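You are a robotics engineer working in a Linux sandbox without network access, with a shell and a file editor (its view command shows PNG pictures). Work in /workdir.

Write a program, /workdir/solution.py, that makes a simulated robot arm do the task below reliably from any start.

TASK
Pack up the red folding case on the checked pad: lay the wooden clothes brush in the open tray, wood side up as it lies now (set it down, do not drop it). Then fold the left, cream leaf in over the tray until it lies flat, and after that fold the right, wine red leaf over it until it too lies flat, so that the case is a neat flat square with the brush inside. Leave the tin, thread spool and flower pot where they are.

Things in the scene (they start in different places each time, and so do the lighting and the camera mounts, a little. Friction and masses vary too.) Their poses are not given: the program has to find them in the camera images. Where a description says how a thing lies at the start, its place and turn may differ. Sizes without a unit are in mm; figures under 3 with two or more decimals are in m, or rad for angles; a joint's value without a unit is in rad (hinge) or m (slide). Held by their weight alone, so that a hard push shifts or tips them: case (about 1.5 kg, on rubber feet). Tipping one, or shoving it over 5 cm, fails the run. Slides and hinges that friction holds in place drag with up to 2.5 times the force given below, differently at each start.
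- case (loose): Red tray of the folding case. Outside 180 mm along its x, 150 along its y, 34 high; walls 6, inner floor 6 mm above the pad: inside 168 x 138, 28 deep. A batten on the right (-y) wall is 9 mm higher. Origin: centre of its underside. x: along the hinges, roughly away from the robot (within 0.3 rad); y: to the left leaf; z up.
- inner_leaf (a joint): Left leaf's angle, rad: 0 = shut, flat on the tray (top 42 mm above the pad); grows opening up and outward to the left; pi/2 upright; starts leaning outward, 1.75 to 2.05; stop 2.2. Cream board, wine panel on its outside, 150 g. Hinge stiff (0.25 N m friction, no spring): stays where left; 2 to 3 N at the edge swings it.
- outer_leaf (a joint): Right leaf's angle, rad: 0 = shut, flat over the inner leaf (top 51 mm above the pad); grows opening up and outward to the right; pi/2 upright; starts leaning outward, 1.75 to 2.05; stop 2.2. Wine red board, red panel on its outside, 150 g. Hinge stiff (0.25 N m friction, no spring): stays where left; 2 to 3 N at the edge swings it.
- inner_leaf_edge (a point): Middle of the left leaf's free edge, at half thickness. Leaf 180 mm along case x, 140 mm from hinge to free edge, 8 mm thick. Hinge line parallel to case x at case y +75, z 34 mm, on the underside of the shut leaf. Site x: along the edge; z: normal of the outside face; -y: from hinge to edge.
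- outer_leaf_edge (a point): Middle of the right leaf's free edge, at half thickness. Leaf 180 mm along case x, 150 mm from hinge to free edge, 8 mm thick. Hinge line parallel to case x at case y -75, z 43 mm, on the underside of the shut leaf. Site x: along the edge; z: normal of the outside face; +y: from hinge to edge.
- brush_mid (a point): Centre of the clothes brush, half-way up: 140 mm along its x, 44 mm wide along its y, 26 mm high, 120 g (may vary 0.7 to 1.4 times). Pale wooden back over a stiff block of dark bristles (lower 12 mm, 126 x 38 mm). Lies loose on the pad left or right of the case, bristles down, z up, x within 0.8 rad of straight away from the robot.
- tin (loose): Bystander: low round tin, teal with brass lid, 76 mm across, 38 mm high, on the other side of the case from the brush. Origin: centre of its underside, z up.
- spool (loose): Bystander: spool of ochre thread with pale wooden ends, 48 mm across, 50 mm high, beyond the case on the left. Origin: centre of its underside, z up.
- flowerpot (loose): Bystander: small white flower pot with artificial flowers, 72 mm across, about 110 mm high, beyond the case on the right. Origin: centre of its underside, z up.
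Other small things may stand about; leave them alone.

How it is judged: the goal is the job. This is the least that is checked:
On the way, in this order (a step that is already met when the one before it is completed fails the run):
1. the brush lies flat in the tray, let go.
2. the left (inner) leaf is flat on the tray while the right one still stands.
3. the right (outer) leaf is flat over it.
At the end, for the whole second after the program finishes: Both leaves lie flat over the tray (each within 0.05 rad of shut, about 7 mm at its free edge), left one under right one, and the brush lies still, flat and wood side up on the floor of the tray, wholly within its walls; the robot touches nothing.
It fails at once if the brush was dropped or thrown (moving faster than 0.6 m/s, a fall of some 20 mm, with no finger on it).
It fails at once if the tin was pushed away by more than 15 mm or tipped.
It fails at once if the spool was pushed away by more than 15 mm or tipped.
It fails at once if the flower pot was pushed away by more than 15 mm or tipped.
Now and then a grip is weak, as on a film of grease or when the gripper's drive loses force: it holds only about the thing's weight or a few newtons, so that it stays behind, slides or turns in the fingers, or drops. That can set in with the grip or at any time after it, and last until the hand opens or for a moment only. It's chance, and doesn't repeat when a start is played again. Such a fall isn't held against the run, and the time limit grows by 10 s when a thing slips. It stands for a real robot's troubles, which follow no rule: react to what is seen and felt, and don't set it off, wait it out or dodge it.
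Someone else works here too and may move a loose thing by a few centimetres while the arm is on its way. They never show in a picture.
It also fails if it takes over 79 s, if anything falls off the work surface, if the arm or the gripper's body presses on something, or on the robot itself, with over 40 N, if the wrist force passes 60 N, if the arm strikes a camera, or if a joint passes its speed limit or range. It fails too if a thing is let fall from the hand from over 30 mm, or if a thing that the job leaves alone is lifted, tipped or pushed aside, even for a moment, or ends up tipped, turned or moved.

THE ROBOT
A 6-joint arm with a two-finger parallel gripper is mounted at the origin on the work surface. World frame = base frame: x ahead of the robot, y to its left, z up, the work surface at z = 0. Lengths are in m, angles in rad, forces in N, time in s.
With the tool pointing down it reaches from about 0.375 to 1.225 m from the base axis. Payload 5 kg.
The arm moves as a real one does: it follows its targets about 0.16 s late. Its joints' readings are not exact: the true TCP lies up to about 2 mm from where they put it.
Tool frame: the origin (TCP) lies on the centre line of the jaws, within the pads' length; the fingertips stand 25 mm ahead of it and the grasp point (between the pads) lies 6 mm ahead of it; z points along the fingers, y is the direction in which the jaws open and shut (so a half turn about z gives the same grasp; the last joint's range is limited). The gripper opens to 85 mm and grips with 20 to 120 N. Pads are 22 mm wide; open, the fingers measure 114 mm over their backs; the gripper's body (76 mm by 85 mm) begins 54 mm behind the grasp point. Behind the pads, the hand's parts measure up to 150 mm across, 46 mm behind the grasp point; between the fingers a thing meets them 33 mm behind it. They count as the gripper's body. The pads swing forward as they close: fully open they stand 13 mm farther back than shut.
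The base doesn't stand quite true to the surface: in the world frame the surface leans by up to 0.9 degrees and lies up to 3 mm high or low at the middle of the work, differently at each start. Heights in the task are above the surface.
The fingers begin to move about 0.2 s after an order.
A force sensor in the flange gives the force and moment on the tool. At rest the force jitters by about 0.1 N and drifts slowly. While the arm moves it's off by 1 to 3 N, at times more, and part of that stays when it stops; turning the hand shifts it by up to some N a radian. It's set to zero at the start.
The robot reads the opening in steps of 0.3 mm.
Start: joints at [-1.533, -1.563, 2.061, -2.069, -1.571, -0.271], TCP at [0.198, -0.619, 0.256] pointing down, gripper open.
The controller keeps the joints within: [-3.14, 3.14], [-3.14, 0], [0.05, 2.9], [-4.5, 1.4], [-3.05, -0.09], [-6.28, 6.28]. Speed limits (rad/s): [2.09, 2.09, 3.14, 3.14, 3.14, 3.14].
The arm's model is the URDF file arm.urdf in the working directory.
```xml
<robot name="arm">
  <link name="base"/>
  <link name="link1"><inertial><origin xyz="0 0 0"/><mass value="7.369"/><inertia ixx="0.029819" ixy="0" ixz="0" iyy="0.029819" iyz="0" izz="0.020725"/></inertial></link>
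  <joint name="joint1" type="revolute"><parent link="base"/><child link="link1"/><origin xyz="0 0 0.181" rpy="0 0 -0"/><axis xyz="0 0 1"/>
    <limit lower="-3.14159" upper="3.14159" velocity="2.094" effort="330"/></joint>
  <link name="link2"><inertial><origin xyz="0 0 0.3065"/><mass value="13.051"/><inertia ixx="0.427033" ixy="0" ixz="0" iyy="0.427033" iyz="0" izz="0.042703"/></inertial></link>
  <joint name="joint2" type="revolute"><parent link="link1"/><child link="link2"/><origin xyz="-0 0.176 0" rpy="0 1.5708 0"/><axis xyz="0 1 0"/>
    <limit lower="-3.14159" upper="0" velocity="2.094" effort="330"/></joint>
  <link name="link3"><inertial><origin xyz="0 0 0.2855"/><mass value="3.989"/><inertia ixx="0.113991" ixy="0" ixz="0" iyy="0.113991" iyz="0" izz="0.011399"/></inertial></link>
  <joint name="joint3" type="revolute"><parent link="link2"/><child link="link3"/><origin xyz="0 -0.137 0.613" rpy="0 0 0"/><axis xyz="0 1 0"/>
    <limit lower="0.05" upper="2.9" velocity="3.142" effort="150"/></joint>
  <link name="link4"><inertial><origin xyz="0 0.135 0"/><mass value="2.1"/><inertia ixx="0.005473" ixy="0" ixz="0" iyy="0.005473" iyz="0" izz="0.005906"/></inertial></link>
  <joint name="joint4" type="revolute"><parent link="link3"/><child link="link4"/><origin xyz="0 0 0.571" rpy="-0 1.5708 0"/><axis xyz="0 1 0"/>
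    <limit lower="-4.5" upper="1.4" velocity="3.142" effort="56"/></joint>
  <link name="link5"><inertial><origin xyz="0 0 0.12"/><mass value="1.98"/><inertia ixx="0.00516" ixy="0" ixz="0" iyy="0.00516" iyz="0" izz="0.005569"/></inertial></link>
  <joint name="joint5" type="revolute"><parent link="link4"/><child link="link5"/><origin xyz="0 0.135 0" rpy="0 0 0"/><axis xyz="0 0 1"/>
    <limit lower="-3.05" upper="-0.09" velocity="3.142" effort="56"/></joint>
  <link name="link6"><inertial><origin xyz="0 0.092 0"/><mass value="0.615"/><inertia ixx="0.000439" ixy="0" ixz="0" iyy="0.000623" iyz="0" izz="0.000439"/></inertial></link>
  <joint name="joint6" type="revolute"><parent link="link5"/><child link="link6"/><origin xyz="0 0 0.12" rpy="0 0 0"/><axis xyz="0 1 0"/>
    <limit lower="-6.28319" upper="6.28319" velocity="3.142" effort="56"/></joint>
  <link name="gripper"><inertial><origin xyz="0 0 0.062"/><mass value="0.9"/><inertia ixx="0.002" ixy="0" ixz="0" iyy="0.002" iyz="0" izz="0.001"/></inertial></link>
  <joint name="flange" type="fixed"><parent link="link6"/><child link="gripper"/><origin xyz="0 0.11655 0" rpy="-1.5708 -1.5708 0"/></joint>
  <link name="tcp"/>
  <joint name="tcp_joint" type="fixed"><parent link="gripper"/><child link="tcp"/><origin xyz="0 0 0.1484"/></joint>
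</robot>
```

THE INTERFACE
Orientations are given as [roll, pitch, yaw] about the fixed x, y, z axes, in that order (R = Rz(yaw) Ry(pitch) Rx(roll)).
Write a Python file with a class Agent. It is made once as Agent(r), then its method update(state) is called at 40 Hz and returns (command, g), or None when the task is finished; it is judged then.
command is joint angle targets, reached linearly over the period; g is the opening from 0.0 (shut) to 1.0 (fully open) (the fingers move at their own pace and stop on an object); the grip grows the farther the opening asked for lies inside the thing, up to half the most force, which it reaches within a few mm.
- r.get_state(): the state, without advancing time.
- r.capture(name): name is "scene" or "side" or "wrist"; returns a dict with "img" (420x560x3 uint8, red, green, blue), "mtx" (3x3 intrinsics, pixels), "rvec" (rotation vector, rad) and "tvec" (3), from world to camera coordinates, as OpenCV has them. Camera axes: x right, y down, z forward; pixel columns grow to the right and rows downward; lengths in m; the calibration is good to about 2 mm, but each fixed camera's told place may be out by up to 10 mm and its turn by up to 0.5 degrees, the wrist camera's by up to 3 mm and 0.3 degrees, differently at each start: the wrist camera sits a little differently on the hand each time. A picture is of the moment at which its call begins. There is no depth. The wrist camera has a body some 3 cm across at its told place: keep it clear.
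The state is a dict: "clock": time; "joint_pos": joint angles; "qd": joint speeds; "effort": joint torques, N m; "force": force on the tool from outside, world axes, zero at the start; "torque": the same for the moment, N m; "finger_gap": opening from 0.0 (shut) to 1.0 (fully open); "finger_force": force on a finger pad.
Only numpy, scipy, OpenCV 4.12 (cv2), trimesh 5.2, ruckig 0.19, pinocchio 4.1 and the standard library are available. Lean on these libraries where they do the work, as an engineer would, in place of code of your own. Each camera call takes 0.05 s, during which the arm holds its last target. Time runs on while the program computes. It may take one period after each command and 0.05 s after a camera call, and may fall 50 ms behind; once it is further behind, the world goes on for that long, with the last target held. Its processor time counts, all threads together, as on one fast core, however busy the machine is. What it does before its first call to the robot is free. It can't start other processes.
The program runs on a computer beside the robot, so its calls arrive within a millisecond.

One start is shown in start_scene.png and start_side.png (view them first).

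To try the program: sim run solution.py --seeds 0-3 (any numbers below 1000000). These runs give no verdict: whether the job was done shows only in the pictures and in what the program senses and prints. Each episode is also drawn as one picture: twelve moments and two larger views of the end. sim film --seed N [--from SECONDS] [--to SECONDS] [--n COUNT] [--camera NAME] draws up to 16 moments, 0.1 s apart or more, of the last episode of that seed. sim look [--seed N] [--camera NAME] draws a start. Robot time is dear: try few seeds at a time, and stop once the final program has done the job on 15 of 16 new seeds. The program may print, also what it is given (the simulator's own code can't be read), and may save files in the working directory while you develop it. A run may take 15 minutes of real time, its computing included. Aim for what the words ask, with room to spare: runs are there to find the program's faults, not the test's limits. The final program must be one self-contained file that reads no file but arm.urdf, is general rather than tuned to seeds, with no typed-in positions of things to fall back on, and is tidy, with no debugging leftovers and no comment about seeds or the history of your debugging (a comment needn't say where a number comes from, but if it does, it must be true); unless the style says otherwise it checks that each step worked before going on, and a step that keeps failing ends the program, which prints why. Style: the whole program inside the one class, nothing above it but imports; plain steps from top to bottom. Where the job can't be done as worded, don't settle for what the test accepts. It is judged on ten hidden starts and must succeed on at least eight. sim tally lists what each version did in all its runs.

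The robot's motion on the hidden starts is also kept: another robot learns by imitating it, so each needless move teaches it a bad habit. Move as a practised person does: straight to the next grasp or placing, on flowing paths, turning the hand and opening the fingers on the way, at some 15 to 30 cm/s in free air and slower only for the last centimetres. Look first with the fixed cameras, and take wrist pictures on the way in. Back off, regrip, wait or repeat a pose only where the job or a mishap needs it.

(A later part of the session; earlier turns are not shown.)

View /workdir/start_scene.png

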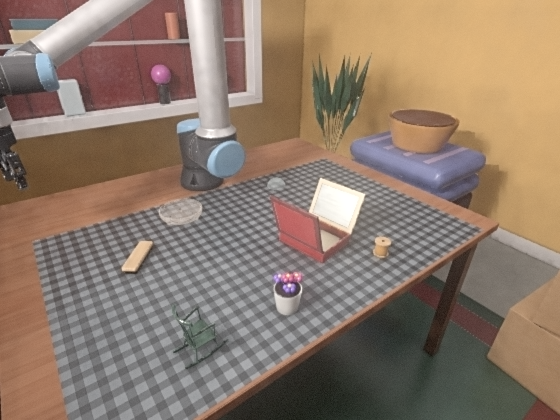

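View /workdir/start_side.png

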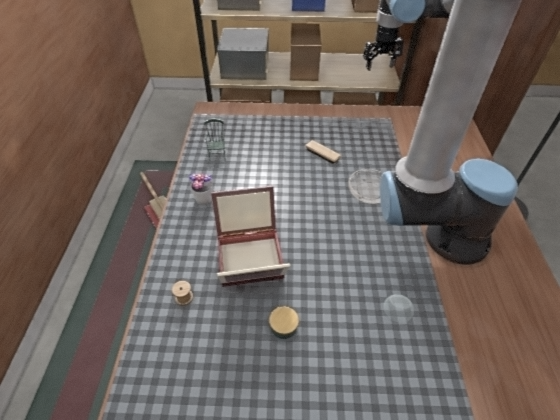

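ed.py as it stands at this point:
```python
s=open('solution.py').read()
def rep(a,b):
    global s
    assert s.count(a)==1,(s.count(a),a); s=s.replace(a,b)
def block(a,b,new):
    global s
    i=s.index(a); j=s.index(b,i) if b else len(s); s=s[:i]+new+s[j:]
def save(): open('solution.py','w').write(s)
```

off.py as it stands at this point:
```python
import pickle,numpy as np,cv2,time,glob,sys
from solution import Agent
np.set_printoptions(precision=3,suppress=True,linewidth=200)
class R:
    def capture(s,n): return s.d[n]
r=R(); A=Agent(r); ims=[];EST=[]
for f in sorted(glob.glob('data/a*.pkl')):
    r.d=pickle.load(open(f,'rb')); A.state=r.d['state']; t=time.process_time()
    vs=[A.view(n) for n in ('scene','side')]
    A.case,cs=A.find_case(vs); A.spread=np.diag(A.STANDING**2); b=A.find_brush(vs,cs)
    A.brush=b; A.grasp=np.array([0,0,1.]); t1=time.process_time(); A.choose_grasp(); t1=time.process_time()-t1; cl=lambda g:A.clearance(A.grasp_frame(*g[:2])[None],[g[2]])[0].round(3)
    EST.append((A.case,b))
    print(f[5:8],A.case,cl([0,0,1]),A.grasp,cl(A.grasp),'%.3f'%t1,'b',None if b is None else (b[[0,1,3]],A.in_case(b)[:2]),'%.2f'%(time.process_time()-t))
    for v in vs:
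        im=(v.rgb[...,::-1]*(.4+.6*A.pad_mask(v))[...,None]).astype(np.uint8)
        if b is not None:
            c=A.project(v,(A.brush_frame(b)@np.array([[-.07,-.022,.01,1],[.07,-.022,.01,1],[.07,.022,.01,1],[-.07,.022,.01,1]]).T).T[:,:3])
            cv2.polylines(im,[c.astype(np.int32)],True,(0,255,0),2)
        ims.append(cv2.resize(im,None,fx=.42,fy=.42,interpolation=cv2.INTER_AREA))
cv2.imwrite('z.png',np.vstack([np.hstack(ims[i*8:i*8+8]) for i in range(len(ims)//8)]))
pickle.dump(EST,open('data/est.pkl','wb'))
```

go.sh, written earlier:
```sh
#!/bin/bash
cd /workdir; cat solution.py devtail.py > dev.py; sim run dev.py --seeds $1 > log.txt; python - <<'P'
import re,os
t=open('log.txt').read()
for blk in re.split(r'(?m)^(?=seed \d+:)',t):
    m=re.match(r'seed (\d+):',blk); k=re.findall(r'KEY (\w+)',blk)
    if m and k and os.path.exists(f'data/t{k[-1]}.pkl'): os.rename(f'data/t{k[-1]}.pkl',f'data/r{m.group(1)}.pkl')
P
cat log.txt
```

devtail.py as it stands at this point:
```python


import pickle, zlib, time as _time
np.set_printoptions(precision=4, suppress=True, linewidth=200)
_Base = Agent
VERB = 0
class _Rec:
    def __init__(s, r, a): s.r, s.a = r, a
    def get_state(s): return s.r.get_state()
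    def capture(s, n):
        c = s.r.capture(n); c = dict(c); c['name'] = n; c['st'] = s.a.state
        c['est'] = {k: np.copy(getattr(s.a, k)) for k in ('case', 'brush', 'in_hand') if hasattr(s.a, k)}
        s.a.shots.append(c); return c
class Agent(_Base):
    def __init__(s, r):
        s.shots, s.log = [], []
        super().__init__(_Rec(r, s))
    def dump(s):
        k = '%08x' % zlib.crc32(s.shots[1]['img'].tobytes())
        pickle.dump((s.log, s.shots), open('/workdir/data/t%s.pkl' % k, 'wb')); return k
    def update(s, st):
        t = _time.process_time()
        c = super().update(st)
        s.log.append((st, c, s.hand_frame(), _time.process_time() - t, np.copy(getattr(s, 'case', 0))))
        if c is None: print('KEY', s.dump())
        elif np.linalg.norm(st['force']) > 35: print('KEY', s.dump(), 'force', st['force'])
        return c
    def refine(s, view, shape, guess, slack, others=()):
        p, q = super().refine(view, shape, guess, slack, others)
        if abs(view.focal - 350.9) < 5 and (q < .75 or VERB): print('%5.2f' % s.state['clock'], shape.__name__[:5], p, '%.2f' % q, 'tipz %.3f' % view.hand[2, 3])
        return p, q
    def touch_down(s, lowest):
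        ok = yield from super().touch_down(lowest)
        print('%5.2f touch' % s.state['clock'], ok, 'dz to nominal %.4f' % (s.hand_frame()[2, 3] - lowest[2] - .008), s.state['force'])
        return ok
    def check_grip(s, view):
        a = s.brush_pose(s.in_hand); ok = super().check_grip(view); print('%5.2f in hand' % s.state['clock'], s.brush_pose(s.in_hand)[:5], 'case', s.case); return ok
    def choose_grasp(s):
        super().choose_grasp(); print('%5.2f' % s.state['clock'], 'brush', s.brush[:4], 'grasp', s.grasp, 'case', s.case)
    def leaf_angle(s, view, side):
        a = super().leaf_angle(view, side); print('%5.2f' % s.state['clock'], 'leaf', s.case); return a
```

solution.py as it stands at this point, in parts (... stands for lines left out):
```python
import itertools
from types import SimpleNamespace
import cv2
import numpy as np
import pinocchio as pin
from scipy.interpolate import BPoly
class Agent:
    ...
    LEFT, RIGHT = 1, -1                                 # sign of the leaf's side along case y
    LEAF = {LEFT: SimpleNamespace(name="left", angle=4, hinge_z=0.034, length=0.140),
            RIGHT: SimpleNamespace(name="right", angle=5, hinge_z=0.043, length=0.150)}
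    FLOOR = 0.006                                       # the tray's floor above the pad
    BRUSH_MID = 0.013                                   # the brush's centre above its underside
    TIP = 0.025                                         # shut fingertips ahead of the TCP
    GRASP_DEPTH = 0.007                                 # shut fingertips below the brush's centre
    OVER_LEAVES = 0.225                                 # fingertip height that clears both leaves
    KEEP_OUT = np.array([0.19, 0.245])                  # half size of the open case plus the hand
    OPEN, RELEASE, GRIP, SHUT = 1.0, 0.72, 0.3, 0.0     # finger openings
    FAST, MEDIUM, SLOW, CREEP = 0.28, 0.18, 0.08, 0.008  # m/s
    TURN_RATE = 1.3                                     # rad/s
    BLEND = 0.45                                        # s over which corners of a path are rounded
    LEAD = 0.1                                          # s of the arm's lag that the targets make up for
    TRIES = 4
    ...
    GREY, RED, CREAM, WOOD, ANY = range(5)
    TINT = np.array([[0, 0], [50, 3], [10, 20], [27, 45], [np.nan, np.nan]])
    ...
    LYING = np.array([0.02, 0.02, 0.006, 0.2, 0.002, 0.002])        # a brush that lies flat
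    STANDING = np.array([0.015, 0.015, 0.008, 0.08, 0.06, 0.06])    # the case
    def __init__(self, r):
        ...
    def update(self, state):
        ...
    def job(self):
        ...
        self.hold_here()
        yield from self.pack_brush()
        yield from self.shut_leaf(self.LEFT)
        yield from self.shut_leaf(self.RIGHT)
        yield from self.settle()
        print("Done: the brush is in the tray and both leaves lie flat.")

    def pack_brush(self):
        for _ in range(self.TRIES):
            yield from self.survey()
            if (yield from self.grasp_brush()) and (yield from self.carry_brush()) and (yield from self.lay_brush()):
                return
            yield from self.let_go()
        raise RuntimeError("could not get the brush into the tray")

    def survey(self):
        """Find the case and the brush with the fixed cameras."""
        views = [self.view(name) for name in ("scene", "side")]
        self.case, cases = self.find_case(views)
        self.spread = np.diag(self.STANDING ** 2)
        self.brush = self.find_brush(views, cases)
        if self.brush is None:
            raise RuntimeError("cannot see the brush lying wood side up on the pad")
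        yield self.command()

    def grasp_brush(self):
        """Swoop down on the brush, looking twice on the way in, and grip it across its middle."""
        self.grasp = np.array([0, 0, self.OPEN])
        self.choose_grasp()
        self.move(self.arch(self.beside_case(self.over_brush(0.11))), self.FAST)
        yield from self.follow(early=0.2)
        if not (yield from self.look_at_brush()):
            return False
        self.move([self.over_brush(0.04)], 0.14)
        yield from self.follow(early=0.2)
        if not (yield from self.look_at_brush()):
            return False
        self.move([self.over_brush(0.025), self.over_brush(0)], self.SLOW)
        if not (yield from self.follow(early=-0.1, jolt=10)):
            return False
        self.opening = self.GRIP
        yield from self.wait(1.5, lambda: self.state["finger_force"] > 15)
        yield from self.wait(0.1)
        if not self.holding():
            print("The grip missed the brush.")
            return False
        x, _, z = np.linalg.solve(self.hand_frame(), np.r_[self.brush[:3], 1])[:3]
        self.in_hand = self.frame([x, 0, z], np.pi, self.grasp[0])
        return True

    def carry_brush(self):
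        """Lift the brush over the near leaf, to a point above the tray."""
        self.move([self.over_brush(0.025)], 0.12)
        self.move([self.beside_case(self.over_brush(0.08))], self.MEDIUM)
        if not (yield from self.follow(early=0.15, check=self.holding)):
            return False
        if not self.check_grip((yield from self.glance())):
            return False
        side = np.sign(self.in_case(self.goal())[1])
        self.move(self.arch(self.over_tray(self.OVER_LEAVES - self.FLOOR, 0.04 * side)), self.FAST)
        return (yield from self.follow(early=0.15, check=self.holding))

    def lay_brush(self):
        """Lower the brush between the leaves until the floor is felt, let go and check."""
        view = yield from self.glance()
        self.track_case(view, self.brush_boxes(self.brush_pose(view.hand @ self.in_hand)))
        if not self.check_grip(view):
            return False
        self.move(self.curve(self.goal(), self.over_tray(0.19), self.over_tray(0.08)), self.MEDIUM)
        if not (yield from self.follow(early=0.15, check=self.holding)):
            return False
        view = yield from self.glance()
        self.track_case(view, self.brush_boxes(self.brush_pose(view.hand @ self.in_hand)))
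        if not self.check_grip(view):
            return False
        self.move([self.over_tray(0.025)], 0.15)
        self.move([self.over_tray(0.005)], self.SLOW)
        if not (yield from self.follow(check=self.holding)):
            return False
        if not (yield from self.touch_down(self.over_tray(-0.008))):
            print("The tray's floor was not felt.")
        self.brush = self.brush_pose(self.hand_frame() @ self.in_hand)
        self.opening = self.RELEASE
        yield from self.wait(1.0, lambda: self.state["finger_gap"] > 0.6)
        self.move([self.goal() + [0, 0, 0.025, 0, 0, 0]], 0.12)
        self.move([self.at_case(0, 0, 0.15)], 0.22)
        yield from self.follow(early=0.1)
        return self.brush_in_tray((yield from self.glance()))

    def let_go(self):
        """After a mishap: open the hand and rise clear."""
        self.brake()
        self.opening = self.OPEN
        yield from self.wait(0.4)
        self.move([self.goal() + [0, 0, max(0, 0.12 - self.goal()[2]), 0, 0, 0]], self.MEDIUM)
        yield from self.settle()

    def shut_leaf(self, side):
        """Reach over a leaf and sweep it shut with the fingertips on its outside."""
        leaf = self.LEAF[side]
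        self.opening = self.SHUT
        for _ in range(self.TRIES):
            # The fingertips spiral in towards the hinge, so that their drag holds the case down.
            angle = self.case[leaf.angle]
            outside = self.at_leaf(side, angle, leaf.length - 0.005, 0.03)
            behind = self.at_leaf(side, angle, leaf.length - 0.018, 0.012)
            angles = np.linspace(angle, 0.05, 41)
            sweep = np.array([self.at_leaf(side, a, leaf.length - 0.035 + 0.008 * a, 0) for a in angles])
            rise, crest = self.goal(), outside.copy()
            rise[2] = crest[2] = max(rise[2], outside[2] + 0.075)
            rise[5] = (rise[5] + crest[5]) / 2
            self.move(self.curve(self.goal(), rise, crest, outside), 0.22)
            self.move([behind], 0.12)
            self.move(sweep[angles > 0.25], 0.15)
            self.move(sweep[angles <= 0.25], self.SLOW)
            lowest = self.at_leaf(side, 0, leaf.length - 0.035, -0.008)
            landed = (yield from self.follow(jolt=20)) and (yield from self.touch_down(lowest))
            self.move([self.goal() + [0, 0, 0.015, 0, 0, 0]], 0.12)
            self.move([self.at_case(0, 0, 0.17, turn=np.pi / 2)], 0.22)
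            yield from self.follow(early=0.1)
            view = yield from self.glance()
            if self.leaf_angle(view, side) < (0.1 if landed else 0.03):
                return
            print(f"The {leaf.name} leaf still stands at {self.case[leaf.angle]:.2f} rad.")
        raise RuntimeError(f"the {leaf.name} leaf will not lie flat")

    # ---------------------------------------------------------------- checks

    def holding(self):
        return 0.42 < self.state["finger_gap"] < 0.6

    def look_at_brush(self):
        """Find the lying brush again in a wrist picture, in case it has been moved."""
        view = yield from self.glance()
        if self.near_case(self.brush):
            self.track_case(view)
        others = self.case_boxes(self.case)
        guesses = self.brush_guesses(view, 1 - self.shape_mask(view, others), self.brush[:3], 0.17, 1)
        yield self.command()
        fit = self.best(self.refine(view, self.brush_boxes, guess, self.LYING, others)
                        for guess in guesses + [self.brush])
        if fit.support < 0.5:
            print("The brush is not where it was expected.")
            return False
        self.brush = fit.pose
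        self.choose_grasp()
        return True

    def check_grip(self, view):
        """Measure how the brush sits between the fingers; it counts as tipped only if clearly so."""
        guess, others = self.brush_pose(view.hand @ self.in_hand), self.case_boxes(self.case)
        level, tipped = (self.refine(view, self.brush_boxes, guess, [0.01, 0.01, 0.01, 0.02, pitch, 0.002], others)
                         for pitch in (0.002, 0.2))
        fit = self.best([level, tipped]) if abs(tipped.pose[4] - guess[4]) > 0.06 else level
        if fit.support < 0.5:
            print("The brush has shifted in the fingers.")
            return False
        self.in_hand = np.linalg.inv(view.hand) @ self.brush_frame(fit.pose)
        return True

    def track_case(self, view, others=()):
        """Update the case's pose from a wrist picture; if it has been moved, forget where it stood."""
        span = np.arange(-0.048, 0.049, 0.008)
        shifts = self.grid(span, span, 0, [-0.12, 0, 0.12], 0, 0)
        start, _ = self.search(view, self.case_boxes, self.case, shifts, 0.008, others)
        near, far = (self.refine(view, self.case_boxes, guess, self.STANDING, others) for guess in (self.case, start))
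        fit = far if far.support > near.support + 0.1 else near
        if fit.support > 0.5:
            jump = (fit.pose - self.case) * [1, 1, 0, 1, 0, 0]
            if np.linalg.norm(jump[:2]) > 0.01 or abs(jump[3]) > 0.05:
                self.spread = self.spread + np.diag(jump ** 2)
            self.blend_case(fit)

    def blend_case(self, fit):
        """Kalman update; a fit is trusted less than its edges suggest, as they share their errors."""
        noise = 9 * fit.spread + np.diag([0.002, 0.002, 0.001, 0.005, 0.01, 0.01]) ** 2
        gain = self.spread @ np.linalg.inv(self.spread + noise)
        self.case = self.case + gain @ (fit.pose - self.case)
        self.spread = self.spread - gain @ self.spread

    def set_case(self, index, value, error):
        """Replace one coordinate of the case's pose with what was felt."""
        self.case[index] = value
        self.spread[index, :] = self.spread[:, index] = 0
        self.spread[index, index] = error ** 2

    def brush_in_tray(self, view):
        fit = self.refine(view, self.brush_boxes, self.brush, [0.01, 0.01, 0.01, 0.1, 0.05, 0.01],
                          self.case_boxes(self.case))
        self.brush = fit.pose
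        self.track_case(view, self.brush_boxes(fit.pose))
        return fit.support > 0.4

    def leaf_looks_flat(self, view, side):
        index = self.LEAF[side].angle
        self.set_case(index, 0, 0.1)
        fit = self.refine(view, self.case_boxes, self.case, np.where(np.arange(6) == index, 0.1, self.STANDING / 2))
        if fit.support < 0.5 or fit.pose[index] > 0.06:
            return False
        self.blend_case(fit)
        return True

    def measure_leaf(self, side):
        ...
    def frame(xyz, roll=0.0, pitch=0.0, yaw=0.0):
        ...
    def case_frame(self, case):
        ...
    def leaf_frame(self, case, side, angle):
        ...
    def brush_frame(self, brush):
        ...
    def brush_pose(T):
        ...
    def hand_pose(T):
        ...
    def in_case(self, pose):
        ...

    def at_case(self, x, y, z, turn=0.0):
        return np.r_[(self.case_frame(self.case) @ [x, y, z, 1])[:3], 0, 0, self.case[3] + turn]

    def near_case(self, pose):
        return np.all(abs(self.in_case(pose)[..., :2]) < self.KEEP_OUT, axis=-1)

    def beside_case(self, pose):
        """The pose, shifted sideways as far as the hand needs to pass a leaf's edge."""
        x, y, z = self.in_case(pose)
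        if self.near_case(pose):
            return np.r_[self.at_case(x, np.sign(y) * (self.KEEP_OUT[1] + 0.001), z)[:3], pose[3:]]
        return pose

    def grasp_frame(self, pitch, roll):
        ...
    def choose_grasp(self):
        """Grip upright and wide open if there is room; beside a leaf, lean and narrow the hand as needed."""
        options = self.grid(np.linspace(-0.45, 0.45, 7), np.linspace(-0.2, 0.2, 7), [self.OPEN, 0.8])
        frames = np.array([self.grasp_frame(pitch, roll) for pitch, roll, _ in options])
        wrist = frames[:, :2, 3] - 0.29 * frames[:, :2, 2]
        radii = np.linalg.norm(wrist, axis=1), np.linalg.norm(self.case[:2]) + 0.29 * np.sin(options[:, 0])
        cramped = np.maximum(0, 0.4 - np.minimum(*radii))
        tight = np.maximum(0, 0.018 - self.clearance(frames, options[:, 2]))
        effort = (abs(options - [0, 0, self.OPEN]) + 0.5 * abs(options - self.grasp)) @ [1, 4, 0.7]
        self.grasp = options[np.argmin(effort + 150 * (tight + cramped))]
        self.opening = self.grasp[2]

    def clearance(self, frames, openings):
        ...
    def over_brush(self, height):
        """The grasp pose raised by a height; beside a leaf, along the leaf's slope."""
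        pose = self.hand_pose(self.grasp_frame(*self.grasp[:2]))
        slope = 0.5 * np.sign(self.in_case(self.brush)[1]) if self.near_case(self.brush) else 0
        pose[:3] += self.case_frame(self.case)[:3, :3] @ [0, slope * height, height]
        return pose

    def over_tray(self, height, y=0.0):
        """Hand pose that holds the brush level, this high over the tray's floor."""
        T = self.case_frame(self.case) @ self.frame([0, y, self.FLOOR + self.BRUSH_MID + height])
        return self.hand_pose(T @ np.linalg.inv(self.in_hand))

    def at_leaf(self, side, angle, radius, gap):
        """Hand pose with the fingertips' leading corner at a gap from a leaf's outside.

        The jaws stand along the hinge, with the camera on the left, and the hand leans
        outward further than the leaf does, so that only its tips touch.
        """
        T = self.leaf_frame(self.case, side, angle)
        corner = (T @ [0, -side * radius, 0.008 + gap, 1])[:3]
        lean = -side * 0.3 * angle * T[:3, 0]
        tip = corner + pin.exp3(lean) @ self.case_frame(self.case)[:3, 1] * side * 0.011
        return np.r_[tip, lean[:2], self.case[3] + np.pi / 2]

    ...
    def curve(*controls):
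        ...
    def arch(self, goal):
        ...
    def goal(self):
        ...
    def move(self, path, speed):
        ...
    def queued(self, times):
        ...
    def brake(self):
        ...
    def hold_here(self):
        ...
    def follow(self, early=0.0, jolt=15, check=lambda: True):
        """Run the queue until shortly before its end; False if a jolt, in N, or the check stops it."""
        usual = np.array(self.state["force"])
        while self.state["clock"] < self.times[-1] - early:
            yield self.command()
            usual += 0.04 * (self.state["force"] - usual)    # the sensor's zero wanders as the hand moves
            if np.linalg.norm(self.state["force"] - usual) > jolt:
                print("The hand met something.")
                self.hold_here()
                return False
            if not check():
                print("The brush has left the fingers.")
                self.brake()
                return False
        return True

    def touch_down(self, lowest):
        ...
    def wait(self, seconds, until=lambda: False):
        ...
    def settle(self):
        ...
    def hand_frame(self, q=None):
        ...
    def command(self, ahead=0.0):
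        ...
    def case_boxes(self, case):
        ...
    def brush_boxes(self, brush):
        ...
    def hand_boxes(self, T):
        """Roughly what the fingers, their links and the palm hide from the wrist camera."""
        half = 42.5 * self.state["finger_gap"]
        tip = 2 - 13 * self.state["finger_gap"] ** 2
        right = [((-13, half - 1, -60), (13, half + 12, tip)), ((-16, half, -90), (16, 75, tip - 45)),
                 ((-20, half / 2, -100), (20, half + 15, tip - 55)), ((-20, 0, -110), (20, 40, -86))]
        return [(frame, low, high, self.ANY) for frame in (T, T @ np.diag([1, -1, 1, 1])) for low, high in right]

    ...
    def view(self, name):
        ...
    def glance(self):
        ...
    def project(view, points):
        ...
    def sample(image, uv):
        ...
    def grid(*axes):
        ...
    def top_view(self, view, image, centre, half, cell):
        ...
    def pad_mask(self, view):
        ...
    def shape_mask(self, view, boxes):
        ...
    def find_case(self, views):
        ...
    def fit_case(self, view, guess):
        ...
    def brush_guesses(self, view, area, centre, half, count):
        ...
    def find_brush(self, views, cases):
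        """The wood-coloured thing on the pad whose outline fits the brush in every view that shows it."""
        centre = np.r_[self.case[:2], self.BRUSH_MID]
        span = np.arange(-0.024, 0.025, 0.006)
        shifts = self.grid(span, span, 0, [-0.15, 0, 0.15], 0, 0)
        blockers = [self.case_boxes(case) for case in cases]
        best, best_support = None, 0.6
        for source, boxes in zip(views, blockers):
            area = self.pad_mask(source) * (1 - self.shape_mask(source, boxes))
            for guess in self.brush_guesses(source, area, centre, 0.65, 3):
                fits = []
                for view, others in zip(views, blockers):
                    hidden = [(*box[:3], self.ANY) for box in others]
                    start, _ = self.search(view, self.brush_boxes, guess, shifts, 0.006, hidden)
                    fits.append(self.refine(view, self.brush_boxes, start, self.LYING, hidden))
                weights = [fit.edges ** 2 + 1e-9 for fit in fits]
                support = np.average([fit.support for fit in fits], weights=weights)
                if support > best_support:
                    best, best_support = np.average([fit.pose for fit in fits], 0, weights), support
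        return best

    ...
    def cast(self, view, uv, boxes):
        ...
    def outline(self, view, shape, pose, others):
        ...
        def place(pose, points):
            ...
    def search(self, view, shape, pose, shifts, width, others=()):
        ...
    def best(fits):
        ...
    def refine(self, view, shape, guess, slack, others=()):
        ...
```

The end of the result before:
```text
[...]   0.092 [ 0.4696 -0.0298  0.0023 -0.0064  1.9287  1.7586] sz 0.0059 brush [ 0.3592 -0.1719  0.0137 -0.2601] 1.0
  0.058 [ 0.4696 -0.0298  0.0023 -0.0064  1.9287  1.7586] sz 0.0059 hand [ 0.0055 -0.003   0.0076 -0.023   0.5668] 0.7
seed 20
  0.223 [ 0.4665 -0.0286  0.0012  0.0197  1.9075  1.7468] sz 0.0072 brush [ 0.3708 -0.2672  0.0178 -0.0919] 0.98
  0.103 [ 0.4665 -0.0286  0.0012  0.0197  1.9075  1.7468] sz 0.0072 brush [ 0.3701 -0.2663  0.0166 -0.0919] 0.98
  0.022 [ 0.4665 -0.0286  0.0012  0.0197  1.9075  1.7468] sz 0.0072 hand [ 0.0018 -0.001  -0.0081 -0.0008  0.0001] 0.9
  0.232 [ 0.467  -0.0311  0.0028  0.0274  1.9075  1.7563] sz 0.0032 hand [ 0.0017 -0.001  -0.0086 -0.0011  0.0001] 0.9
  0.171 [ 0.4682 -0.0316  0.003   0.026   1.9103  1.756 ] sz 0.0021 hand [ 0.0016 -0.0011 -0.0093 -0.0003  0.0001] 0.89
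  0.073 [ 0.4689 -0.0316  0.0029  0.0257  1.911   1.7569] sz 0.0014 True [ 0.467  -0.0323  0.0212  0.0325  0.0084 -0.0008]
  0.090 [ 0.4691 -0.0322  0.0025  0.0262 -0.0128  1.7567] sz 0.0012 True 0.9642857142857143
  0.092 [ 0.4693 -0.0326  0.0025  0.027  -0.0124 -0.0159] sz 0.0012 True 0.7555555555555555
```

```bash
cd /workdir; python - <<'E'
from ed import *
block('    def pack_brush(','    # ---------------------------------------------------------------- checks','''    def pack_brush(self):
        yield from self.survey()
        for _ in range(self.TRIES):
            if (yield from self.grasp_brush()) and (yield from self.lift_brush()) and (yield from self.lay_brush()):
                return
            yield from self.regain_brush()
            if self.brush_is_packed():
                return
        raise RuntimeError("could not get the brush into the tray")

    def survey(self):
        """Find the case and the brush with the fixed cameras."""
        views = [self.view(name) for name in ("scene", "side")]
        self.case, cases = self.find_case(views)
        self.spread = np.diag(self.STANDING ** 2)
        self.brush = self.find_brush(views, cases)
        if self.brush is None:
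            raise RuntimeError("cannot see the brush lying wood side up")
        yield self.command()

    def grasp_brush(self):
        """Swoop down on the brush, looking twice on the way in, and grip it across its middle."""
        self.grasp = np.array([0, 0, self.OPEN])
        self.choose_grasp()
        self.move(self.arch(self.beside_leaf(self.over_brush(0.11))), self.FAST)
        if not ((yield from self.follow(early=0.2)) and (yield from self.look_at_brush())):
            return False
        self.move([self.over_brush(0.04)], 0.14)
        if not ((yield from self.follow(early=0.2)) and (yield from self.look_at_brush())):
            return False
        self.move([self.over_brush(0.025), self.over_brush(0)], self.SLOW)
        if not (yield from self.follow(early=-0.1, jolt=10)):
            return False
        self.opening = self.GRIP
        yield from self.wait(1.5, lambda: self.state["finger_force"] > 30)
        if not self.holding():
            print("The grip missed the brush.")
            return False
        self.in_hand = np.linalg.inv(self.hand_frame()) @ self.brush_frame(self.brush)
        self.in_hand[1, 3] = 0
        return True

    def lift_brush(self):
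        """Lift the brush and check the grip; if it is weak or has slipped, put the brush back."""
        rest, gripped = self.goal(), self.in_hand
        self.move([self.over_brush(0.025)], 0.12)
        self.move([self.beside_leaf(self.over_brush(0.08))], self.MEDIUM)
        if (yield from self.follow(early=0.1, jolt=25, check=self.gripping)):
            if self.measure_grip((yield from self.glance())) and not self.slipped(gripped):
                return True
        print("The grip is not sound.")
        if self.holding():
            self.brake()
            self.move([self.over_brush(0.025)], self.SLOW)
            yield from self.set_down(rest, 0.02)
        return False

    def lay_brush(self):
        """Carry the brush over the near leaf, lower it into the tray and check how it lies."""
        y = np.clip(self.in_case(self.goal())[1], -0.04, 0.04)
        self.move(self.arch(self.over_tray(self.OVER_LEAVES - self.FLOOR, y)), self.FAST)
        if not (yield from self.carry()):
            return False
        self.move(self.curve(self.goal(), self.over_tray(0.19), self.over_tray(0.06)), self.MEDIUM)
        if not (yield from self.carry()):
            return False
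        self.move([self.over_tray(0.025)], 0.15 if self.grip_is_known else 0.04)
        rest = self.over_tray(0)
        if not (yield from self.set_down(rest, 0.005 if self.grip_is_known else 0.02)):
            return False
        self.brush = self.brush_pose(self.hand_frame() @ self.in_hand)
        self.move([self.goal() + [0, 0, 0.025, 0, 0, 0]], 0.12)
        self.move([self.at_case(0, 0, 0.15)], 0.22)
        yield from self.follow(early=0.1, jolt=40)
        return self.look_in_tray((yield from self.glance()), [self.brush]) and self.brush_is_packed()

    def carry(self):
        """Follow the queued path with the brush, then look at the case and the grip."""
        if not (yield from self.follow(early=0.15, check=self.holding)):
            return False
        view = yield from self.glance()
        self.track_case(view, self.brush_boxes(self.brush_pose(view.hand @ self.in_hand)))
        self.grip_is_known = self.measure_grip(view)
        return True

    def set_down(self, rest, margin):
        """Lower the brush, feeling for its support from a margin above the hand's pose at rest, and let go."""
        self.move([rest + [0, 0, margin, 0, 0, 0]], self.SLOW)
        if not (yield from self.follow(check=self.holding)):
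            return False
        self.opening = self.state["finger_gap"] + 0.004     # an easy grip lets the brush give way
        yield from self.touch_down(rest - [0, 0, 0.008, 0, 0, 0])
        self.opening = self.RELEASE
        yield from self.wait(1.0, lambda: self.state["finger_gap"] > 0.58)
        return True

    def regain_brush(self):
        """After a mishap: let go, rise clear and find the brush again, in the tray or on the pad."""
        self.brake()
        if self.holding():
            yield from self.touch_down(self.goal() - [0, 0, 0.03, 0, 0, 0])
        self.opening = self.RELEASE
        yield from self.wait(0.4)
        if abs(self.in_case(self.goal())[1]) < 0.16 and self.near_case(self.goal()) and self.goal()[2] > 0.15 \\
                or self.over_case(self.goal()):
            self.move(self.arch(self.at_case(-0.02, 0, self.OVER_LEAVES)), self.MEDIUM)
            yield from self.settle()
            view = self.view("wrist")
            self.track_case(view)
            if self.look_in_tray(view, self.tray_guesses(view)):
                return
        else:
            self.move([self.beside_leaf(self.goal() + [0, 0, max(0, 0.12 - self.goal()[2]), 0, 0, 0])], self.MEDIUM)
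            yield from self.settle()
        yield from self.survey()

    def shut_leaf(self, side):
        """Reach over a leaf and sweep it shut with the fingertips on its outside."""
        leaf = self.LEAF[side]
        self.opening = self.SHUT
        for _ in range(self.TRIES):
            angle = self.case[leaf.angle]
            outside = self.at_leaf(side, angle, leaf.length - 0.005, 0.03)
            rise, crest = self.goal(), outside.copy()
            rise[2] = crest[2] = max(rise[2], outside[2] + 0.075)
            rise[5] = (rise[5] + crest[5]) / 2
            self.move(self.curve(self.goal(), rise, crest, outside), 0.22)
            self.move([self.at_leaf(side, angle, leaf.length - 0.018, 0.012)], 0.12)

            # The fingertips spiral in towards the hinge, so that their drag holds the case down.
            radius = leaf.length - 0.035
            margin = 0.0045 + 2 * np.sqrt(self.spread[2, 2])
            for a in np.linspace(max(angle, 0.1), margin / radius, 40):
                self.move([self.at_leaf(side, a, radius + 0.008 * a, 0)], 0.15 if a > 0.25 else self.SLOW)
            flat = self.at_leaf(side, 0, radius, 0)
            landed = (yield from self.follow(jolt=20)) and (yield from self.touch_down(flat - [0, 0, 0.008, 0, 0, 0]))
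            felt = self.case[2] + self.goal()[2] - flat[2]

            self.move([self.goal() + [0, 0, 0.015, 0, 0, 0]], 0.12)
            self.move([self.at_case(0, 0, max(0.17, self.goal()[2]), turn=np.pi / 2)], 0.22)
            yield from self.follow(early=0.1, jolt=np.inf)
            if self.leaf_looks_flat((yield from self.glance()), side):
                if landed:
                    self.set_case(2, felt, 0.0003)
                return
            yield from self.settle()
            yield from self.measure_leaf(side)
            if self.case[leaf.angle] < (0.08 if landed else 0.03):
                return
            print(f"The {leaf.name} leaf still stands at {self.case[leaf.angle]:.2f} rad.")
        raise RuntimeError(f"the {leaf.name} leaf will not lie flat")

''')
rep('''        return 0.42 < self.state["finger_gap"] < 0.6
''','''        return 0.42 < self.state["finger_gap"] < 0.58

    def gripping(self):
        return self.holding() and self.state["finger_force"] > 30

    def slipped(self, gripped):
        change = self.brush_pose(np.linalg.inv(gripped) @ self.in_hand)
        return abs(change[0]) > 0.008 or change[2] < -0.008 or abs(change[4]) > 0.15

    def brush_is_packed(self):
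        """Whether the brush lies flat on the tray's floor, within its walls."""
        T = self.brush_frame(self.brush)
        corners = self.in_case(self.grid([-0.068, 0.068], [-0.02, 0.02], 0) @ T[:3, :3].T + T[:3, 3])
        return np.all(abs(corners - [0, 0, self.FLOOR + self.BRUSH_MID]) < [0.085, 0.07, 0.011])
''')
block('    def look_at_brush(','    def track_case(','''    def look_at_brush(self):
        """Find the lying brush again in a wrist picture, in case it has been moved."""
        view = yield from self.glance()
        if self.near_case(self.brush):
            self.track_case(view)
        others = self.case_boxes(self.case)
        guesses = self.brush_guesses(view, 1 - self.shape_mask(view, others), self.brush[:3], 0.17, 1)
        yield self.command()
        fit = self.best(self.refine(view, self.brush_boxes, guess, self.LYING, others)
                        for guess in guesses + [self.brush])
        if fit.support < 0.6:
            print("The brush is not where it was expected.")
            return False
        self.brush = fit.pose
        self.choose_grasp()
        return True

    def look_in_tray(self, view, guesses):
        others = self.case_boxes(self.case)
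        fit = self.best(self.refine(view, self.brush_boxes, guess, [0.01, 0.01, 0.005, 0.1, 0.05, 0.01], others)
                        for guess in guesses)
        if fit.support < 0.55:
            return False
        self.brush = fit.pose
        self.track_case(view, self.brush_boxes(fit.pose))
        return True

    def tray_guesses(self, view):
        """Poses of a brush that has fallen into the tray: flat, or with either end on a wall."""
        span = np.arange(-0.06, 0.061, 0.005)
        shifts = self.grid(span, span, 0, [-0.07, 0, 0.07], 0, 0)
        starts = [np.r_[self.at_case(0, 0, self.FLOOR + self.BRUSH_MID + 0.065 * abs(pitch))[:3], heading, pitch, 0]
                  for heading in self.case[3] + np.arange(-0.8, 0.81, 0.2) for pitch in (0, -0.23, 0.23)]
        found = [self.search(view, self.brush_boxes, start, shifts, 0.004, self.case_boxes(self.case))
                 for start in starts]
        return [pose for pose, _ in sorted(found, key=lambda result: -result[1])[:8]]

    def measure_grip(self, view):
        """Measure how the brush sits between the fingers; it counts as tipped only if clearly so."""
        guess, others = self.brush_pose(view.hand @ self.in_hand), self.case_boxes(self.case)
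        slack = np.array([0.01, 0.01, 0.01, 0.02, 0.002, 0.002 + abs(self.grasp[1])])
        fit = self.refine(view, self.brush_boxes, guess, slack, others)
        slack[4] = 0.2
        for pitch in (0,) if fit.support > 0.75 else (0, -0.25, 0.25):
            tipped = self.refine(view, self.brush_boxes, guess + [0, 0, 0, 0, pitch, 0], slack, others)
            if abs(tipped.pose[4] - guess[4]) > 0.06:
                fit = self.best([fit, tipped])
        if fit.support > 0.6:
            self.in_hand = np.linalg.inv(view.hand) @ self.brush_frame(fit.pose)
        return fit.support > 0.6

''')
block('    def brush_in_tray(','    def leaf_looks_flat(','')
block('    def beside_case(','    def choose_grasp(','''    def over_case(self, pose):
        return np.all(abs(self.in_case(pose)[:2]) < [0.11, 0.09])

    def beside_leaf(self, pose):
        """A pose outside the case, shifted sideways as far as the hand needs to pass a leaf's edge."""
        x, y, z = self.in_case(pose)
        if self.near_case(pose) and not self.over_case(pose):
            return np.r_[self.at_case(x, np.sign(y) * (self.KEEP_OUT[1] + 0.001), z)[:3], pose[3:]]
        return pose

    def grasp_frame(self, pitch, roll):
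        """The fingertips' frame for a grip across the brush's middle, with the hand leaning as given."""
        depth = self.GRASP_DEPTH - 0.011 * abs(pitch) - 0.03 * abs(roll)
        return self.frame(self.brush[:3], np.pi + roll, pitch, self.brush[3]) @ self.frame([0, 0, depth])

''')
rep('''        options = self.grid(np.linspace(-0.45''','''        if np.cos(self.brush[3] - self.case[3]) < 0:        # the half turn that keeps the camera on the far side
            self.brush = self.brush_pose(self.brush_frame(self.brush) @ self.frame([0, 0, 0], yaw=np.pi))
        options = self.grid(np.linspace(-0.45''')
rep("0.4 - np.minimum(*radii)","0.39 - np.minimum(*radii)")
rep("slope = 0.5 * np.sign(self.in_case(self.brush)[1]) if self.near_case(self.brush) else 0","beside = self.near_case(self.brush) and not self.over_case(self.brush)\n        slope = 0.5 * np.sign(self.in_case(self.brush)[1]) if beside else 0")
block('    def over_tray(','    def at_leaf(','''    def over_tray(self, height, y=0.0):
        """Hand pose that holds the brush this high over the tray's floor, level but for the grasp's roll."""
        roll = self.grasp[1]
        T = self.frame([0, y, self.FLOOR + self.BRUSH_MID + 0.019 * abs(roll) + height], roll=-roll)
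        return self.hand_pose(self.case_frame(self.case) @ T @ np.linalg.inv(self.in_hand))

''')
rep('''                print("The brush has left the fingers.")
''','''                print("The brush is slipping.")
''')
rep("((-20, 0, -110), (20, 40, -86))]","((-20, 0, -110), (20, 40, -86)),\n                 ((-45, 0, -350), (45, 45, -135))]")
rep("best, best_support = None, 0.6","best, best_support = None, 0.7")
save()
t=open('devtail.py').read()
t=t[:t.index("    def refine(")].replace("        elif np.linalg.norm(st['force']) > 35: print('KEY', s.dump(), 'force', st['force'])\n","        elif np.linalg.norm(st['force']) > 55 or st['clock'] > 77 and st['clock'] < 77.05: print('KEY', s.dump(), 'force', st['force'])\n")+'''    def P(s, *a): print('%5.2f' % s.state['clock'], *a)
    def refine(s, view, shape, guess, slack, others=()):
        f = super().refine(view, shape, guess, slack, others); s.sup.append(round(float(f.support), 2)); return f
    def view(s, n):
        s.sup = []; return super().view(n)
    def touch_down(s, lowest):
        ok = yield from super().touch_down(lowest)
        s.P('touch', ok, 'dz %.4f' % (s.hand_frame()[2, 3] - lowest[2] - .008), s.state['force'].round(1), 'ff %.0f' % s.state['finger_force'])
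        return ok
    def measure_grip(s, view):
        ok = super().measure_grip(view); s.P('in hand', ok, s.brush_pose(s.in_hand)[:5], 'case', s.case, s.sup, 'tip %.3f' % view.hand[2, 3]); return ok
    def choose_grasp(s):
        super().choose_grasp(); s.P('brush', s.brush[:4], 'grasp', s.grasp, 'case', s.case, s.sup[-4:])
    def look_in_tray(s, view, g):
        ok = super().look_in_tray(view, g); s.P('tray', ok, s.in_case(s.brush), s.brush[3:] - [s.case[3], 0, 0], s.sup); return ok
    def leaf_looks_flat(s, view, side):
        ok = super().leaf_looks_flat(view, side); s.P('leaf', ok, s.case, s.sup); return ok
'''
open('devtail.py','w').write(t)
E
OMP_NUM_THREADS=1 python off.py > log2.txt; python - <<'E'
import re,numpy as np
for l in open('/workdir/log2.txt'): print(l[:3], l[l.index(' b '):].strip())
E
./go.sh 20,22,0,4 2>&1 | tail -80
```

```text
a00 b (array([ 0.522, -0.266,  0.926]), array([ 0.007, -0.214])) 0.70
a01 b (array([ 0.469, -0.407, -0.554]), array([-0.192, -0.31 ])) 0.70
a02 b (array([ 0.502, -0.423, -0.141]), array([ 0.132, -0.491])) 0.66
a03 b (array([ 0.363,  0.361, -0.497]), array([-0.079,  0.349])) 0.67
a04 b (array([ 0.505, -0.302,  0.482]), array([-0.043, -0.269])) 0.66
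a05 b (array([ 0.562, -0.26 ,  0.642]), array([-0.055, -0.172])) 0.48
a06 b (array([ 0.415,  0.368, -0.701]), array([-0.16 ,  0.275])) 0.63
a07 b (array([ 0.482,  0.32 , -0.078]), array([-0.096,  0.393])) 0.67
a08 b (array([0.431, 0.321, 0.003]), array([-0.101,  0.377])) 0.68
a09 b (array([ 0.487,  0.404, -0.299]), array([-0.009,  0.391])) 0.64
a10 b (array([0.544, 0.282, 0.786]), array([-0.052,  0.356])) 0.68
a11 b (array([ 0.5  , -0.265,  0.1  ]), array([ 0.014, -0.209])) 0.68
a12 b (array([0.511, 0.304, 0.249]), array([-0.164,  0.202])) 0.63
a13 b (array([ 0.515, -0.238,  0.645]), array([ 0.03 , -0.274])) 0.65
a14 b (array([0.399, 0.398, 0.564]), array([-0.075,  0.369])) 0.56
a15 b (array([0.53 , 0.287, 0.902]), array([-0.056,  0.212])) 0.70
a16 b (array([0.429, 0.371, 0.628]), array([-0.087,  0.316])) 0.66
a17 b (array([ 0.375,  0.287, -0.461]), array([-0.194,  0.184])) 0.62
a18 b (array([ 0.527, -0.293, -0.672]), array([-0.055, -0.316])) 0.62
a19 b (array([0.64 , 0.288, 0.677]), array([-0.027,  0.353])) 0.59
a20 b (array([ 0.389, -0.195, -0.291]), array([-0.087, -0.158])) 0.58
a21 b (array([0.42 , 0.261, 0.429]), array([-0.129,  0.174])) 0.57
a22 b (array([ 0.524, -0.225,  0.244]), array([-0.071, -0.178])) 0.59
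a23 b (array([0.408, 0.34 , 0.28 ]), array([-0.324,  0.265])) 0.59
a24 b (array([0.408, 0.299, 0.564]), array([-0.248,  0.29 ])) 0.58
a25 b (array([ 0.413,  0.297, -0.502]), array([-0.089,  0.276])) 0.58
a26 b (array([ 0.447, -0.346, -0.658]), array([-0.059, -0.352])) 0.64
a27 b (array([ 0.524, -0.223,  0.593]), array([-0.024, -0.176])) 0.68
a28 b (array([ 0.473, -0.173,  1.   ]), array([-0.083, -0.261])) 0.67
a29 b (array([ 0.547,  0.263, -0.719]), array([-0.008,  0.247])) 0.68
a30 b (array([ 0.562,  0.265, -0.172]), array([0.091, 0.291])) 0.69
a31 b (array([0.394, 0.394, 0.014]), array([-0.278,  0.387])) 0.69
a32 b (array([ 0.354,  0.242, -0.233]), array([-0.182,  0.196])) 0.69
a33 b (array([ 0.448, -0.375,  0.133]), array([-0.117, -0.48 ])) 0.68
a34 b (array([ 0.613, -0.282,  0.445]), array([ 0.015, -0.29 ])) 0.67
a35 b (array([ 0.583, -0.369,  0.325]), array([-0.091, -0.264])) 0.69
a36 b (array([ 0.439,  0.235, -1.015]), array([-0.163,  0.344])) 0.70
a37 b (array([ 0.615, -0.375, -0.987]), array([ 0.041, -0.358])) 0.72
a38 b (array([ 0.556, -0.36 , -0.225]), array([-0.094, -0.281])) 0.60
a39 b (array([0.52 , 0.249, 0.058]), array([-0.117,  0.27 ])) 0.51
a40 b (array([0.38 , 0.333, 0.283]), array([-0.256,  0.255])) 0.48
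a41 b (array([ 0.571, -0.393, -0.07 ]), array([-0.074, -0.458])) 0.48
a42 b (array([ 0.405, -0.383, -0.167]), array([-0.305, -0.459])) 0.45
a43 b (array([ 0.591,  0.263, -0.396]), array([0.122, 0.265])) 0.48
a44 b (array([ 0.507, -0.387, -0.086]), array([-0.204, -0.31 ])) 0.47
a45 b (array([ 0.43 , -0.407, -0.232]), array([-0.266, -0.294])) 0.67
a46 b (array([0.575, 0.217, 0.389]), array([0.105, 0.298])) 0.72
a47 b (array([ 0.562,  0.392, -0.33 ]), array([-0.129,  0.403])) 0.70
seed 20: ran (21.17 s, 0.38 s of it while the program computed)
  peaks (forces smoothed over 0.04 s; joint_speed as a share of its limit): {'wrist_N': 24.28, 'joint_speed': 0.43}; upsets: ['brush was moved 26 mm at 1.8 s']
  printed:
     0.50 brush [ 0.3893 -0.1948  0.0142 -0.2907] grasp [0.45   0.1333 0.8   ] case [ 0.4775 -0.0378 -0.0003 -0.0066  1.9291  1.7669] [0.5, 0.3, 0.56, 0.44]
     1.90 brush [ 0.3581 -0.1711  0.0148 -0.2606] grasp [0.45 0.2  0.8 ] case [ 0.4724 -0.0337  0.0011 -0.0695  1.9291  1.7666] [0.17, 0.89, 1.0, 0.33]
     2.75 brush [ 0.3591 -0.1719  0.0138 -0.2609] grasp [0.45 0.2  0.8 ] case [ 0.4697 -0.0298  0.0022 -0.0082  1.9291  1.7584] [1.0, 1.0, 1.0, 1.0]
     4.65 in hand True [ 0.0017 -0.0004  0.0029 -0.0897  0.442 ] case [ 0.4697 -0.0298  0.0022 -0.0082  1.9291  1.7584] [0.95, 0.95] tip 0.062
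     5.97 in hand True [ 0.0016 -0.0003  0.0026 -0.0893  0.4425] case [ 0.4683 -0.0301  0.0036  0.0335  1.9211  1.7684] [1.0, 1.0, 0.93, 0.95] tip 0.247
     6.90 in hand True [ 0.0014 -0.0004  0.0033 -0.0815  0.4427] case [ 0.4692 -0.0305  0.0032  0.0324  1.9204  1.7671] [0.96, 0.96, 0.75, 0.85, 0.87, 0.87] tip 0.165
     8.85 touch True dz -0.0032 [-3.4 -4.7  7.2] ff 45
     9.72 tray True [ 0.0006 -0.0034  0.0194] [ 0.0145  0.0022 -0.1966] [0.93, 0.78, 0.78]
    14.30 touch True dz -0.0014 [ -3.3 -10.2  12.7] ff 6
    14.90 leaf True [ 0.47   -0.0316  0.003   0.0284 -0.0184  1.7651] [0.96]
    18.70 touch True dz -0.0004 [ 0.4 -5.2 10.5] ff 5
    19.25 leaf True [ 0.4701 -0.032   0.0017  0.029  -0.0191 -0.0083] [0.61]
    Done: the brush is in the tray and both leaves lie flat.
    KEY 6877aee4
seed 22: ran (20.96 s, 0.36 s of it while the program computed)
  peaks (forces smoothed over 0.04 s; joint_speed as a share of its limit): {'wrist_N': 24.85, 'joint_speed': 0.65}
  printed:
     0.48 brush [ 0.5238 -0.2253  0.0144  0.244 ] grasp [-0.45  0.    0.8 ] case [ 0.5787 -0.0415  0.0015  0.0899  1.8943  2.053 ] [0.44, 0.31, 0.44, 0.41]
     2.16 brush [ 0.5246 -0.2273  0.0109  0.2638] grasp [-0.45  0.    0.8 ] case [ 0.5767 -0.0442 -0.002   0.1058  1.8943  2.053 ] [0.88, 0.88, 0.99, 0.99]
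     2.78 brush [ 0.5266 -0.2276  0.0077  0.2658] grasp [-0.45  0.    0.8 ] case [ 0.5782 -0.0439 -0.0033  0.1039  1.8943  2.053 ] [0.98, 0.98, 1.0, 1.0]
     4.58 in hand True [ 0.0019 -0.0008 -0.0037 -0.0016 -0.4504] case [ 0.5782 -0.0439 -0.0033  0.1039  1.8943  2.053 ] [0.93, 0.93] tip 0.039
     5.83 in hand True [ 0.002  -0.0009 -0.0029 -0.0041 -0.4504] case [ 0.5789 -0.0445 -0.0037  0.102   1.8947  2.0305] [0.96, 0.96, 0.89, 0.89] tip 0.231
     6.76 in hand True [ 0.002  -0.0008 -0.0022 -0.0051 -0.4504] case [ 0.5797 -0.0458 -0.0019  0.1083  1.8908  2.0286] [0.96, 0.96, 0.93, 0.96] tip 0.146
     8.66 touch True dz -0.0030 [-2.9  0.5  8.5] ff 36
     9.58 tray True [-0.0018 -0.0004  0.017 ] [-0.0033  0.0017 -0.0003] [0.97, 0.99, 0.99]
    13.78 touch True dz 0.0022 [ 1.5 -3.7 10. ] ff 5
    14.36 leaf True [ 0.5809 -0.0462 -0.0018  0.1099 -0.003   2.0291] [0.96]
    18.48 touch True dz -0.0002 [ 0.6  8.6 11.9] ff 6
    19.03 leaf True [ 0.5813 -0.0464  0.0004  0.1096 -0.0025 -0.0229] [0.56]
    Done: the brush is in the tray and both leaves lie flat.
    KEY 84ba603c
seed 0: ran (26.41 s, 0.73 s of it while the program computed)
  peaks (forces smoothed over 0.04 s; joint_speed as a share of its limit): {'wrist_N': 28.98, 'joint_speed': 0.54}
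  printed:
     0.49 brush [ 0.5222 -0.2658  0.0166  0.9265] grasp [-0.3  0.   1. ] case [ 0.5755 -0.0587  0.0023 -0.2849  1.9945  2.0285] [0.46, 0.29, 0.32, 0.18]
     2.09 brush [ 0.5326 -0.2691  0.0133  0.9562] grasp [-0.3  0.   1. ] case [ 0.5755 -0.0614  0.0016 -0.2827  1.9945  2.0283] [1.0, 1.0, 0.99, 0.99]
     2.69 brush [ 0.5345 -0.2722  0.0124  0.956 ] grasp [-0.3  0.   1. ] case [ 0.5765 -0.0629  0.0011 -0.2863  1.9945  2.0282] [1.0, 1.0, 0.95, 0.95]
    The brush is slipping.
    The grip is not sound.
     5.02 touch True dz 0.0179 [-7.9 -9.2  2.2] ff 2
     7.31 brush [ 0.5243 -0.2696  0.0174  0.9466] grasp [-0.3  0.   1. ] case [ 0.5757 -0.0588  0.0028 -0.2863  2.1108  2.0209] [0.46, 0.19, 0.0, 0.43]
     7.41 brush [ 0.5357 -0.2762  0.0131  0.9665] grasp [-0.3  0.   1. ] case [ 0.5777 -0.0652  0.0022 -0.275   2.1108  2.0209] [0.95, 0.95, 0.96, 0.96]
     7.91 brush [ 0.5354 -0.2757  0.0125  0.9665] grasp [-0.3  0.   1. ] case [ 0.5777 -0.0652  0.0024 -0.2769  2.1108  2.0204] [1.0, 1.0, 0.95, 0.95]
     9.71 in hand True [ 0.0009 -0.0004 -0.0043  0.0008 -0.2999] case [ 0.5777 -0.0652  0.0024 -0.2769  2.1108  2.0204] [0.93, 0.93] tip 0.030
    10.93 in hand True [ 0.0012 -0.0002 -0.0006 -0.001  -0.2999] case [ 0.5781 -0.0656  0.0034 -0.278   2.1099  2.0205] [0.95, 0.95, 0.81, 0.85] tip 0.236
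    11.83 in hand True [ 0.0011 -0.0003 -0.0025 -0.0017 -0.2999] case [ 0.5792 -0.0654  0.0036 -0.2786  2.0872  2.0149] [1.0, 1.0, 0.85, 0.86] tip 0.158
    13.68 touch True dz -0.0024 [-13.3   0.9  10.5] ff 44
    14.61 tray True [-0.0012 -0.0007  0.0168] [-0.0038  0.0033 -0.0003] [0.95, 0.91, 0.91]
    19.31 touch True dz -0.0006 [-11.4 -15.8  12.2] ff 6
    19.88 leaf True [ 0.5804 -0.0656  0.0038 -0.2769 -0.0121  2.0177] [0.96]
    23.93 touch True dz 0.0003 [-9.2 -9.1 10.5] ff 5
    24.48 leaf True [ 0.5808 -0.0658  0.0033 -0.2763 -0.0122 -0.0036] [0.64]
    Done: the brush is in the tray and both leaves lie flat.
    KEY 6812c32a
seed 4: ran (20.34 s, 0.37 s of it while the program computed)
  peaks (forces smoothed over 0.04 s; joint_speed as a share of its limit): {'wrist_N': 21.87, 'joint_speed': 0.37}
  printed:
     0.49 brush [ 0.5054 -0.3024  0.0145  0.4815] grasp [-0.  0.  1.] case [ 0.6085 -0.0505  0.0003 -0.2302  1.9439  1.8562] [0.5, 0.34, 0.43, 0.3]
     2.09 brush [ 0.5195 -0.3037  0.0135  0.4895] grasp [-0.  0.  1.] case [ 0.6085 -0.0505  0.0003 -0.2302  1.9439  1.8562] [0.97, 0.47]
     2.62 brush [ 0.5212 -0.3051  0.0162  0.493 ] grasp [-0.  0.  1.] case [ 0.6085 -0.0505  0.0003 -0.2302  1.9439  1.8562] [0.94, 0.94]
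     4.27 in hand True [ 0.0008 -0.0013 -0.0053  0.0007 -0.0002] case [ 0.6085 -0.0505  0.0003 -0.2302  1.9439  1.8562] [0.9, 0.9] tip 0.026
     5.47 in hand True [ 0.0008 -0.0013 -0.0047  0.0014 -0.0001] case [ 0.6131 -0.0541  0.0013 -0.2383  1.9439  1.8441] [0.8, 0.8, 0.9, 0.9] tip 0.233
     6.39 in hand True [ 0.0006 -0.0014 -0.0035 -0.0001 -0.0001] case [ 0.6155 -0.0541  0.0016 -0.2339  1.9447  1.8516] [0.84, 0.84, 0.9, 0.9] tip 0.152
     8.27 touch True dz -0.0028 [-0.5  0.7  6.3] ff 34
     9.19 tray True [-0.0011 -0.0004  0.018 ] [ 0.006   0.0177 -0.0002] [0.78, 0.82, 0.82]
    13.37 touch True dz 0.0028 [ 3.  -0.4 10.5] ff 5
    13.94 leaf True [ 0.6159 -0.0546  0.0015 -0.2332 -0.0076  1.852 ] [0.96]
    17.87 touch True dz -0.0003 [ 6.7  9.  10.4] ff 5
    18.42 leaf True [ 0.6159 -0.0548  0.0045 -0.2322 -0.0071 -0.0354] [0.84]
    Done: the brush is in the tray and both leaves lie flat.
    KEY 90981a21
seed 0 drawn, picture: /workdir/pics/film_59_0.png
seed 4 drawn, picture: /workdir/pics/film_59_4.png
seed 20 drawn, picture: /workdir/pics/film_59_20.png
seed 22 drawn, picture: /workdir/pics/film_59_22.png
4 run
```

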